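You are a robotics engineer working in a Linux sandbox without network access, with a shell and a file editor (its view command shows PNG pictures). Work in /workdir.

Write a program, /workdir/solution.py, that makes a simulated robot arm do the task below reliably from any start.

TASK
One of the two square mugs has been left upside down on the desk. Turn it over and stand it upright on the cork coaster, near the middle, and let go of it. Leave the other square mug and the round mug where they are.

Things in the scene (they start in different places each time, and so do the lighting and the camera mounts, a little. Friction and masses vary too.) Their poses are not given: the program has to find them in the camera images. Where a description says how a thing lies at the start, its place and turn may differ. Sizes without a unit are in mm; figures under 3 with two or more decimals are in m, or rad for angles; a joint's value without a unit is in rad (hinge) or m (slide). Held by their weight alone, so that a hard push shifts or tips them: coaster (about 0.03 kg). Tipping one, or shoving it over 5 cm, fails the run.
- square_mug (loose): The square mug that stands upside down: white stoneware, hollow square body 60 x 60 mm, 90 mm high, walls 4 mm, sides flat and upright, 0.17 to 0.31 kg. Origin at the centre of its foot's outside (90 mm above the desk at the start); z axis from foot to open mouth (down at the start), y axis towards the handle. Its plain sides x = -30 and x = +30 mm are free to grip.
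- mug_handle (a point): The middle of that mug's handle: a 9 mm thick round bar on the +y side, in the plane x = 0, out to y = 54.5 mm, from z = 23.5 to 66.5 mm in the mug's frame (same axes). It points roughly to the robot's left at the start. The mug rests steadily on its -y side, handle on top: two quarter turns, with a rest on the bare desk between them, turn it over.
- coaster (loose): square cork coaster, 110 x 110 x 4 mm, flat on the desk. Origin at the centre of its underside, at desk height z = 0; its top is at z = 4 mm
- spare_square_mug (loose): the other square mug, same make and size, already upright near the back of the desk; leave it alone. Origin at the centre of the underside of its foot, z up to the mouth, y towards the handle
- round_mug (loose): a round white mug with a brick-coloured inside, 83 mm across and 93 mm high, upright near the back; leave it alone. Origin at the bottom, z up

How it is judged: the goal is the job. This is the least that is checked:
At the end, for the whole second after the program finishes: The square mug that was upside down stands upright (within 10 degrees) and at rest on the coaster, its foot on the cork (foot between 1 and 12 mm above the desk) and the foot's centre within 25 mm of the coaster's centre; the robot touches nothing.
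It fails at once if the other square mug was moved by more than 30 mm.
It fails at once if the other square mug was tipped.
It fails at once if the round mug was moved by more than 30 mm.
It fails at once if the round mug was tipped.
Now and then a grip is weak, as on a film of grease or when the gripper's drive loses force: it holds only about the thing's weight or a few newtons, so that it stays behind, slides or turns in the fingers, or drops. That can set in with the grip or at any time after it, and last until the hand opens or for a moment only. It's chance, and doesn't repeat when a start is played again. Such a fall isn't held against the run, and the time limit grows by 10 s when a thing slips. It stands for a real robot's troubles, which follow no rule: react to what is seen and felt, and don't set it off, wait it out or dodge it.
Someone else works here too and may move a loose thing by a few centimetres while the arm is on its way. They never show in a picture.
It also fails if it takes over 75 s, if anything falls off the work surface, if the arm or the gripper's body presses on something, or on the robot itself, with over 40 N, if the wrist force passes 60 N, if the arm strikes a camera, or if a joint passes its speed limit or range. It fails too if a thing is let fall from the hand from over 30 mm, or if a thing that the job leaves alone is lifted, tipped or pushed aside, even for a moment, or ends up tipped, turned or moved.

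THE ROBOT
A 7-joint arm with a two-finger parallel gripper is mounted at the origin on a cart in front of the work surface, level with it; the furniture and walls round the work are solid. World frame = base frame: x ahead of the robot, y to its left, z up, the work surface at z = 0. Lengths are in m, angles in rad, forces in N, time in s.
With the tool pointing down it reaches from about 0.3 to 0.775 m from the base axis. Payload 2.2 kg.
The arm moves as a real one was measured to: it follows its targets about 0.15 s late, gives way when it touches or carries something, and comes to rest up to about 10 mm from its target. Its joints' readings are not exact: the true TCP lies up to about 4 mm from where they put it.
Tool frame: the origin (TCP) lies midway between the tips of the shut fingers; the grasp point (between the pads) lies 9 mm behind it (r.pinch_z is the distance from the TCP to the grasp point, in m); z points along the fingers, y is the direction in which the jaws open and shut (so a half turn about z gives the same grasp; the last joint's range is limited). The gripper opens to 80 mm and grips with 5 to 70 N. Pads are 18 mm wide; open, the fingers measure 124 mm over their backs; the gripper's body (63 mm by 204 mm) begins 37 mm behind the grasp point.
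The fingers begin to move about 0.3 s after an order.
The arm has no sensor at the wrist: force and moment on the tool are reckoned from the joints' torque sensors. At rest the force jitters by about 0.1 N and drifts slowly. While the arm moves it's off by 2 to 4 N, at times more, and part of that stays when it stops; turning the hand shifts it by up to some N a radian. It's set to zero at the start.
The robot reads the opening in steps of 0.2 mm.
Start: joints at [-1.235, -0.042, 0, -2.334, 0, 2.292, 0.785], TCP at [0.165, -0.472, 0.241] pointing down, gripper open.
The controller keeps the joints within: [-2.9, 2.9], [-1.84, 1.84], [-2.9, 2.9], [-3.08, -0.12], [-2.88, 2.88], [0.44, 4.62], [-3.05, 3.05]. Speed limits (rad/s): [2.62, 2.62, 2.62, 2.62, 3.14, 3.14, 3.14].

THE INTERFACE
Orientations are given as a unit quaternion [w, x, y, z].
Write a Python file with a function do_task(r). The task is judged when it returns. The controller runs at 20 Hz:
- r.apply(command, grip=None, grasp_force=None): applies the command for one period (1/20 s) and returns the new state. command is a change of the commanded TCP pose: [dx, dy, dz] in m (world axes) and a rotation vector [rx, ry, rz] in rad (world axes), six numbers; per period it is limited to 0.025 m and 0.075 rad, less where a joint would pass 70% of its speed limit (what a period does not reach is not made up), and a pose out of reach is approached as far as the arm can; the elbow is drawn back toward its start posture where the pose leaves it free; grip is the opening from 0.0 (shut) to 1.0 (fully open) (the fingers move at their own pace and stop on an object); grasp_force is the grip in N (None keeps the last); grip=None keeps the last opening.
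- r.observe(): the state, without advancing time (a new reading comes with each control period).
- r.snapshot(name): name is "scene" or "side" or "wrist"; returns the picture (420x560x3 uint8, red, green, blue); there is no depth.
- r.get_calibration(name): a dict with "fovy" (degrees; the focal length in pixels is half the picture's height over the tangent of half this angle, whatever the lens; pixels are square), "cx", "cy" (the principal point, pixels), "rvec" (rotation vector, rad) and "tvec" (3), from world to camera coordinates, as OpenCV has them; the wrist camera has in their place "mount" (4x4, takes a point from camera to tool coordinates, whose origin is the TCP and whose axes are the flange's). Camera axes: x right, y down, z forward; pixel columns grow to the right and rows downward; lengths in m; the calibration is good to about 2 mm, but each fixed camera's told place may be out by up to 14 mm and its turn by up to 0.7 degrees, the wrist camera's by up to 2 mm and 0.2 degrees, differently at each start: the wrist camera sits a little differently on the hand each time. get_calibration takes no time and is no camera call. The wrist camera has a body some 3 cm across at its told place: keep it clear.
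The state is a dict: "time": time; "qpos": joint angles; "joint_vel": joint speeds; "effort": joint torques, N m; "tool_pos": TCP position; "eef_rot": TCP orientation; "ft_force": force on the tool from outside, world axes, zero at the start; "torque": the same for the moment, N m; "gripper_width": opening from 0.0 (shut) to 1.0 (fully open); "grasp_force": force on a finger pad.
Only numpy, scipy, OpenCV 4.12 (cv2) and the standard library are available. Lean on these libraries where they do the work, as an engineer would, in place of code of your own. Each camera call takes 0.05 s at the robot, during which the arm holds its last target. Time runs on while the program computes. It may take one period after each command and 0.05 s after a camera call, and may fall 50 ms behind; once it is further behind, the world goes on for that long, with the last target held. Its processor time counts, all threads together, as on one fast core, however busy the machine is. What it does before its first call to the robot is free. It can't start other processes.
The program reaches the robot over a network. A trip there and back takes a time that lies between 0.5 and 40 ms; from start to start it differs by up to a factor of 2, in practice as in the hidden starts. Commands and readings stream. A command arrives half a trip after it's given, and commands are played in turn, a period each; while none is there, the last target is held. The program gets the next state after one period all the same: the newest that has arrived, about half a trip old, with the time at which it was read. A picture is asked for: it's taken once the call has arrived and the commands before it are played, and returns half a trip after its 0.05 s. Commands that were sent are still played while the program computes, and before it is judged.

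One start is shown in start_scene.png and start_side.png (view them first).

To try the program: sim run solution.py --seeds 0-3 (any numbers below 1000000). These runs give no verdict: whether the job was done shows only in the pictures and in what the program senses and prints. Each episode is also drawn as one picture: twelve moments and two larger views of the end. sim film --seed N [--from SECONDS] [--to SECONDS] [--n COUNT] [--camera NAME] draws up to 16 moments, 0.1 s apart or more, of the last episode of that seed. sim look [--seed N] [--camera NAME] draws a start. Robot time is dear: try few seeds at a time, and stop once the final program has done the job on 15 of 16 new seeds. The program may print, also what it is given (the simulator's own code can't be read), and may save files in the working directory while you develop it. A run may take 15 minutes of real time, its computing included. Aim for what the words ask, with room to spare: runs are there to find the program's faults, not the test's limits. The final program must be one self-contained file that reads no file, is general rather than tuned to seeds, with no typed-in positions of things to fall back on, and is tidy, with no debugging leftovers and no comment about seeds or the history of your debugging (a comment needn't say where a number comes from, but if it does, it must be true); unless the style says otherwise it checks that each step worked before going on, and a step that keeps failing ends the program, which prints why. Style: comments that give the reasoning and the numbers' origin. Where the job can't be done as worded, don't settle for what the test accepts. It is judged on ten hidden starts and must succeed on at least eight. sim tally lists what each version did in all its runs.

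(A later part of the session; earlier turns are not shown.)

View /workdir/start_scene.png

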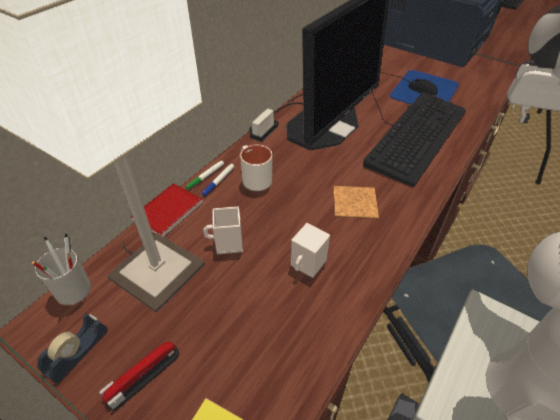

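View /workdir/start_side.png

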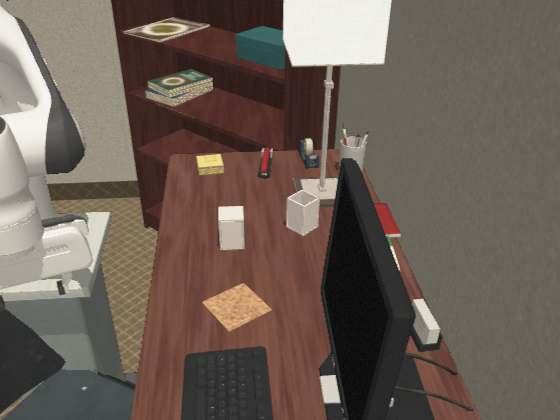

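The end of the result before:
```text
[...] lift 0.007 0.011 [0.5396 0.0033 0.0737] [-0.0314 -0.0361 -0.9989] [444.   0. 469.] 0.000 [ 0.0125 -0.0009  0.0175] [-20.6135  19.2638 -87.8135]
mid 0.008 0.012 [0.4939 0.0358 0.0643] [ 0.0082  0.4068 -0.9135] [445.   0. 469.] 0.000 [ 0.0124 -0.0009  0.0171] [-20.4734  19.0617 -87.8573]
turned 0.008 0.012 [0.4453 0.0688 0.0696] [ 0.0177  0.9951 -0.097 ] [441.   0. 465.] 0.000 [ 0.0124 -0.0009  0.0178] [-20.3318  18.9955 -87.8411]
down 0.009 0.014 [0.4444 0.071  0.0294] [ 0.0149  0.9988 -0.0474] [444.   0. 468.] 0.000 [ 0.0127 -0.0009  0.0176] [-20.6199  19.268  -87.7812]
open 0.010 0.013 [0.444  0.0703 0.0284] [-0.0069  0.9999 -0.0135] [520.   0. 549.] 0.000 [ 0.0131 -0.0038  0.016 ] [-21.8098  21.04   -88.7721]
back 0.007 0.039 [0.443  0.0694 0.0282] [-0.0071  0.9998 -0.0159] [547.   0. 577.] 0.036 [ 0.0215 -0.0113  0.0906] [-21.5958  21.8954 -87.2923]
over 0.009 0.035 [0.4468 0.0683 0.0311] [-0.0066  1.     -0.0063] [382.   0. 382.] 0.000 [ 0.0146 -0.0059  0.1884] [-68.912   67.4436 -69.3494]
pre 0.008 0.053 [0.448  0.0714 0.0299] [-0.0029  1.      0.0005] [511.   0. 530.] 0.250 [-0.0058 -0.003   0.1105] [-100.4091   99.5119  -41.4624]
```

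View /workdir/pics/m.png

View /workdir/pics/m2.png

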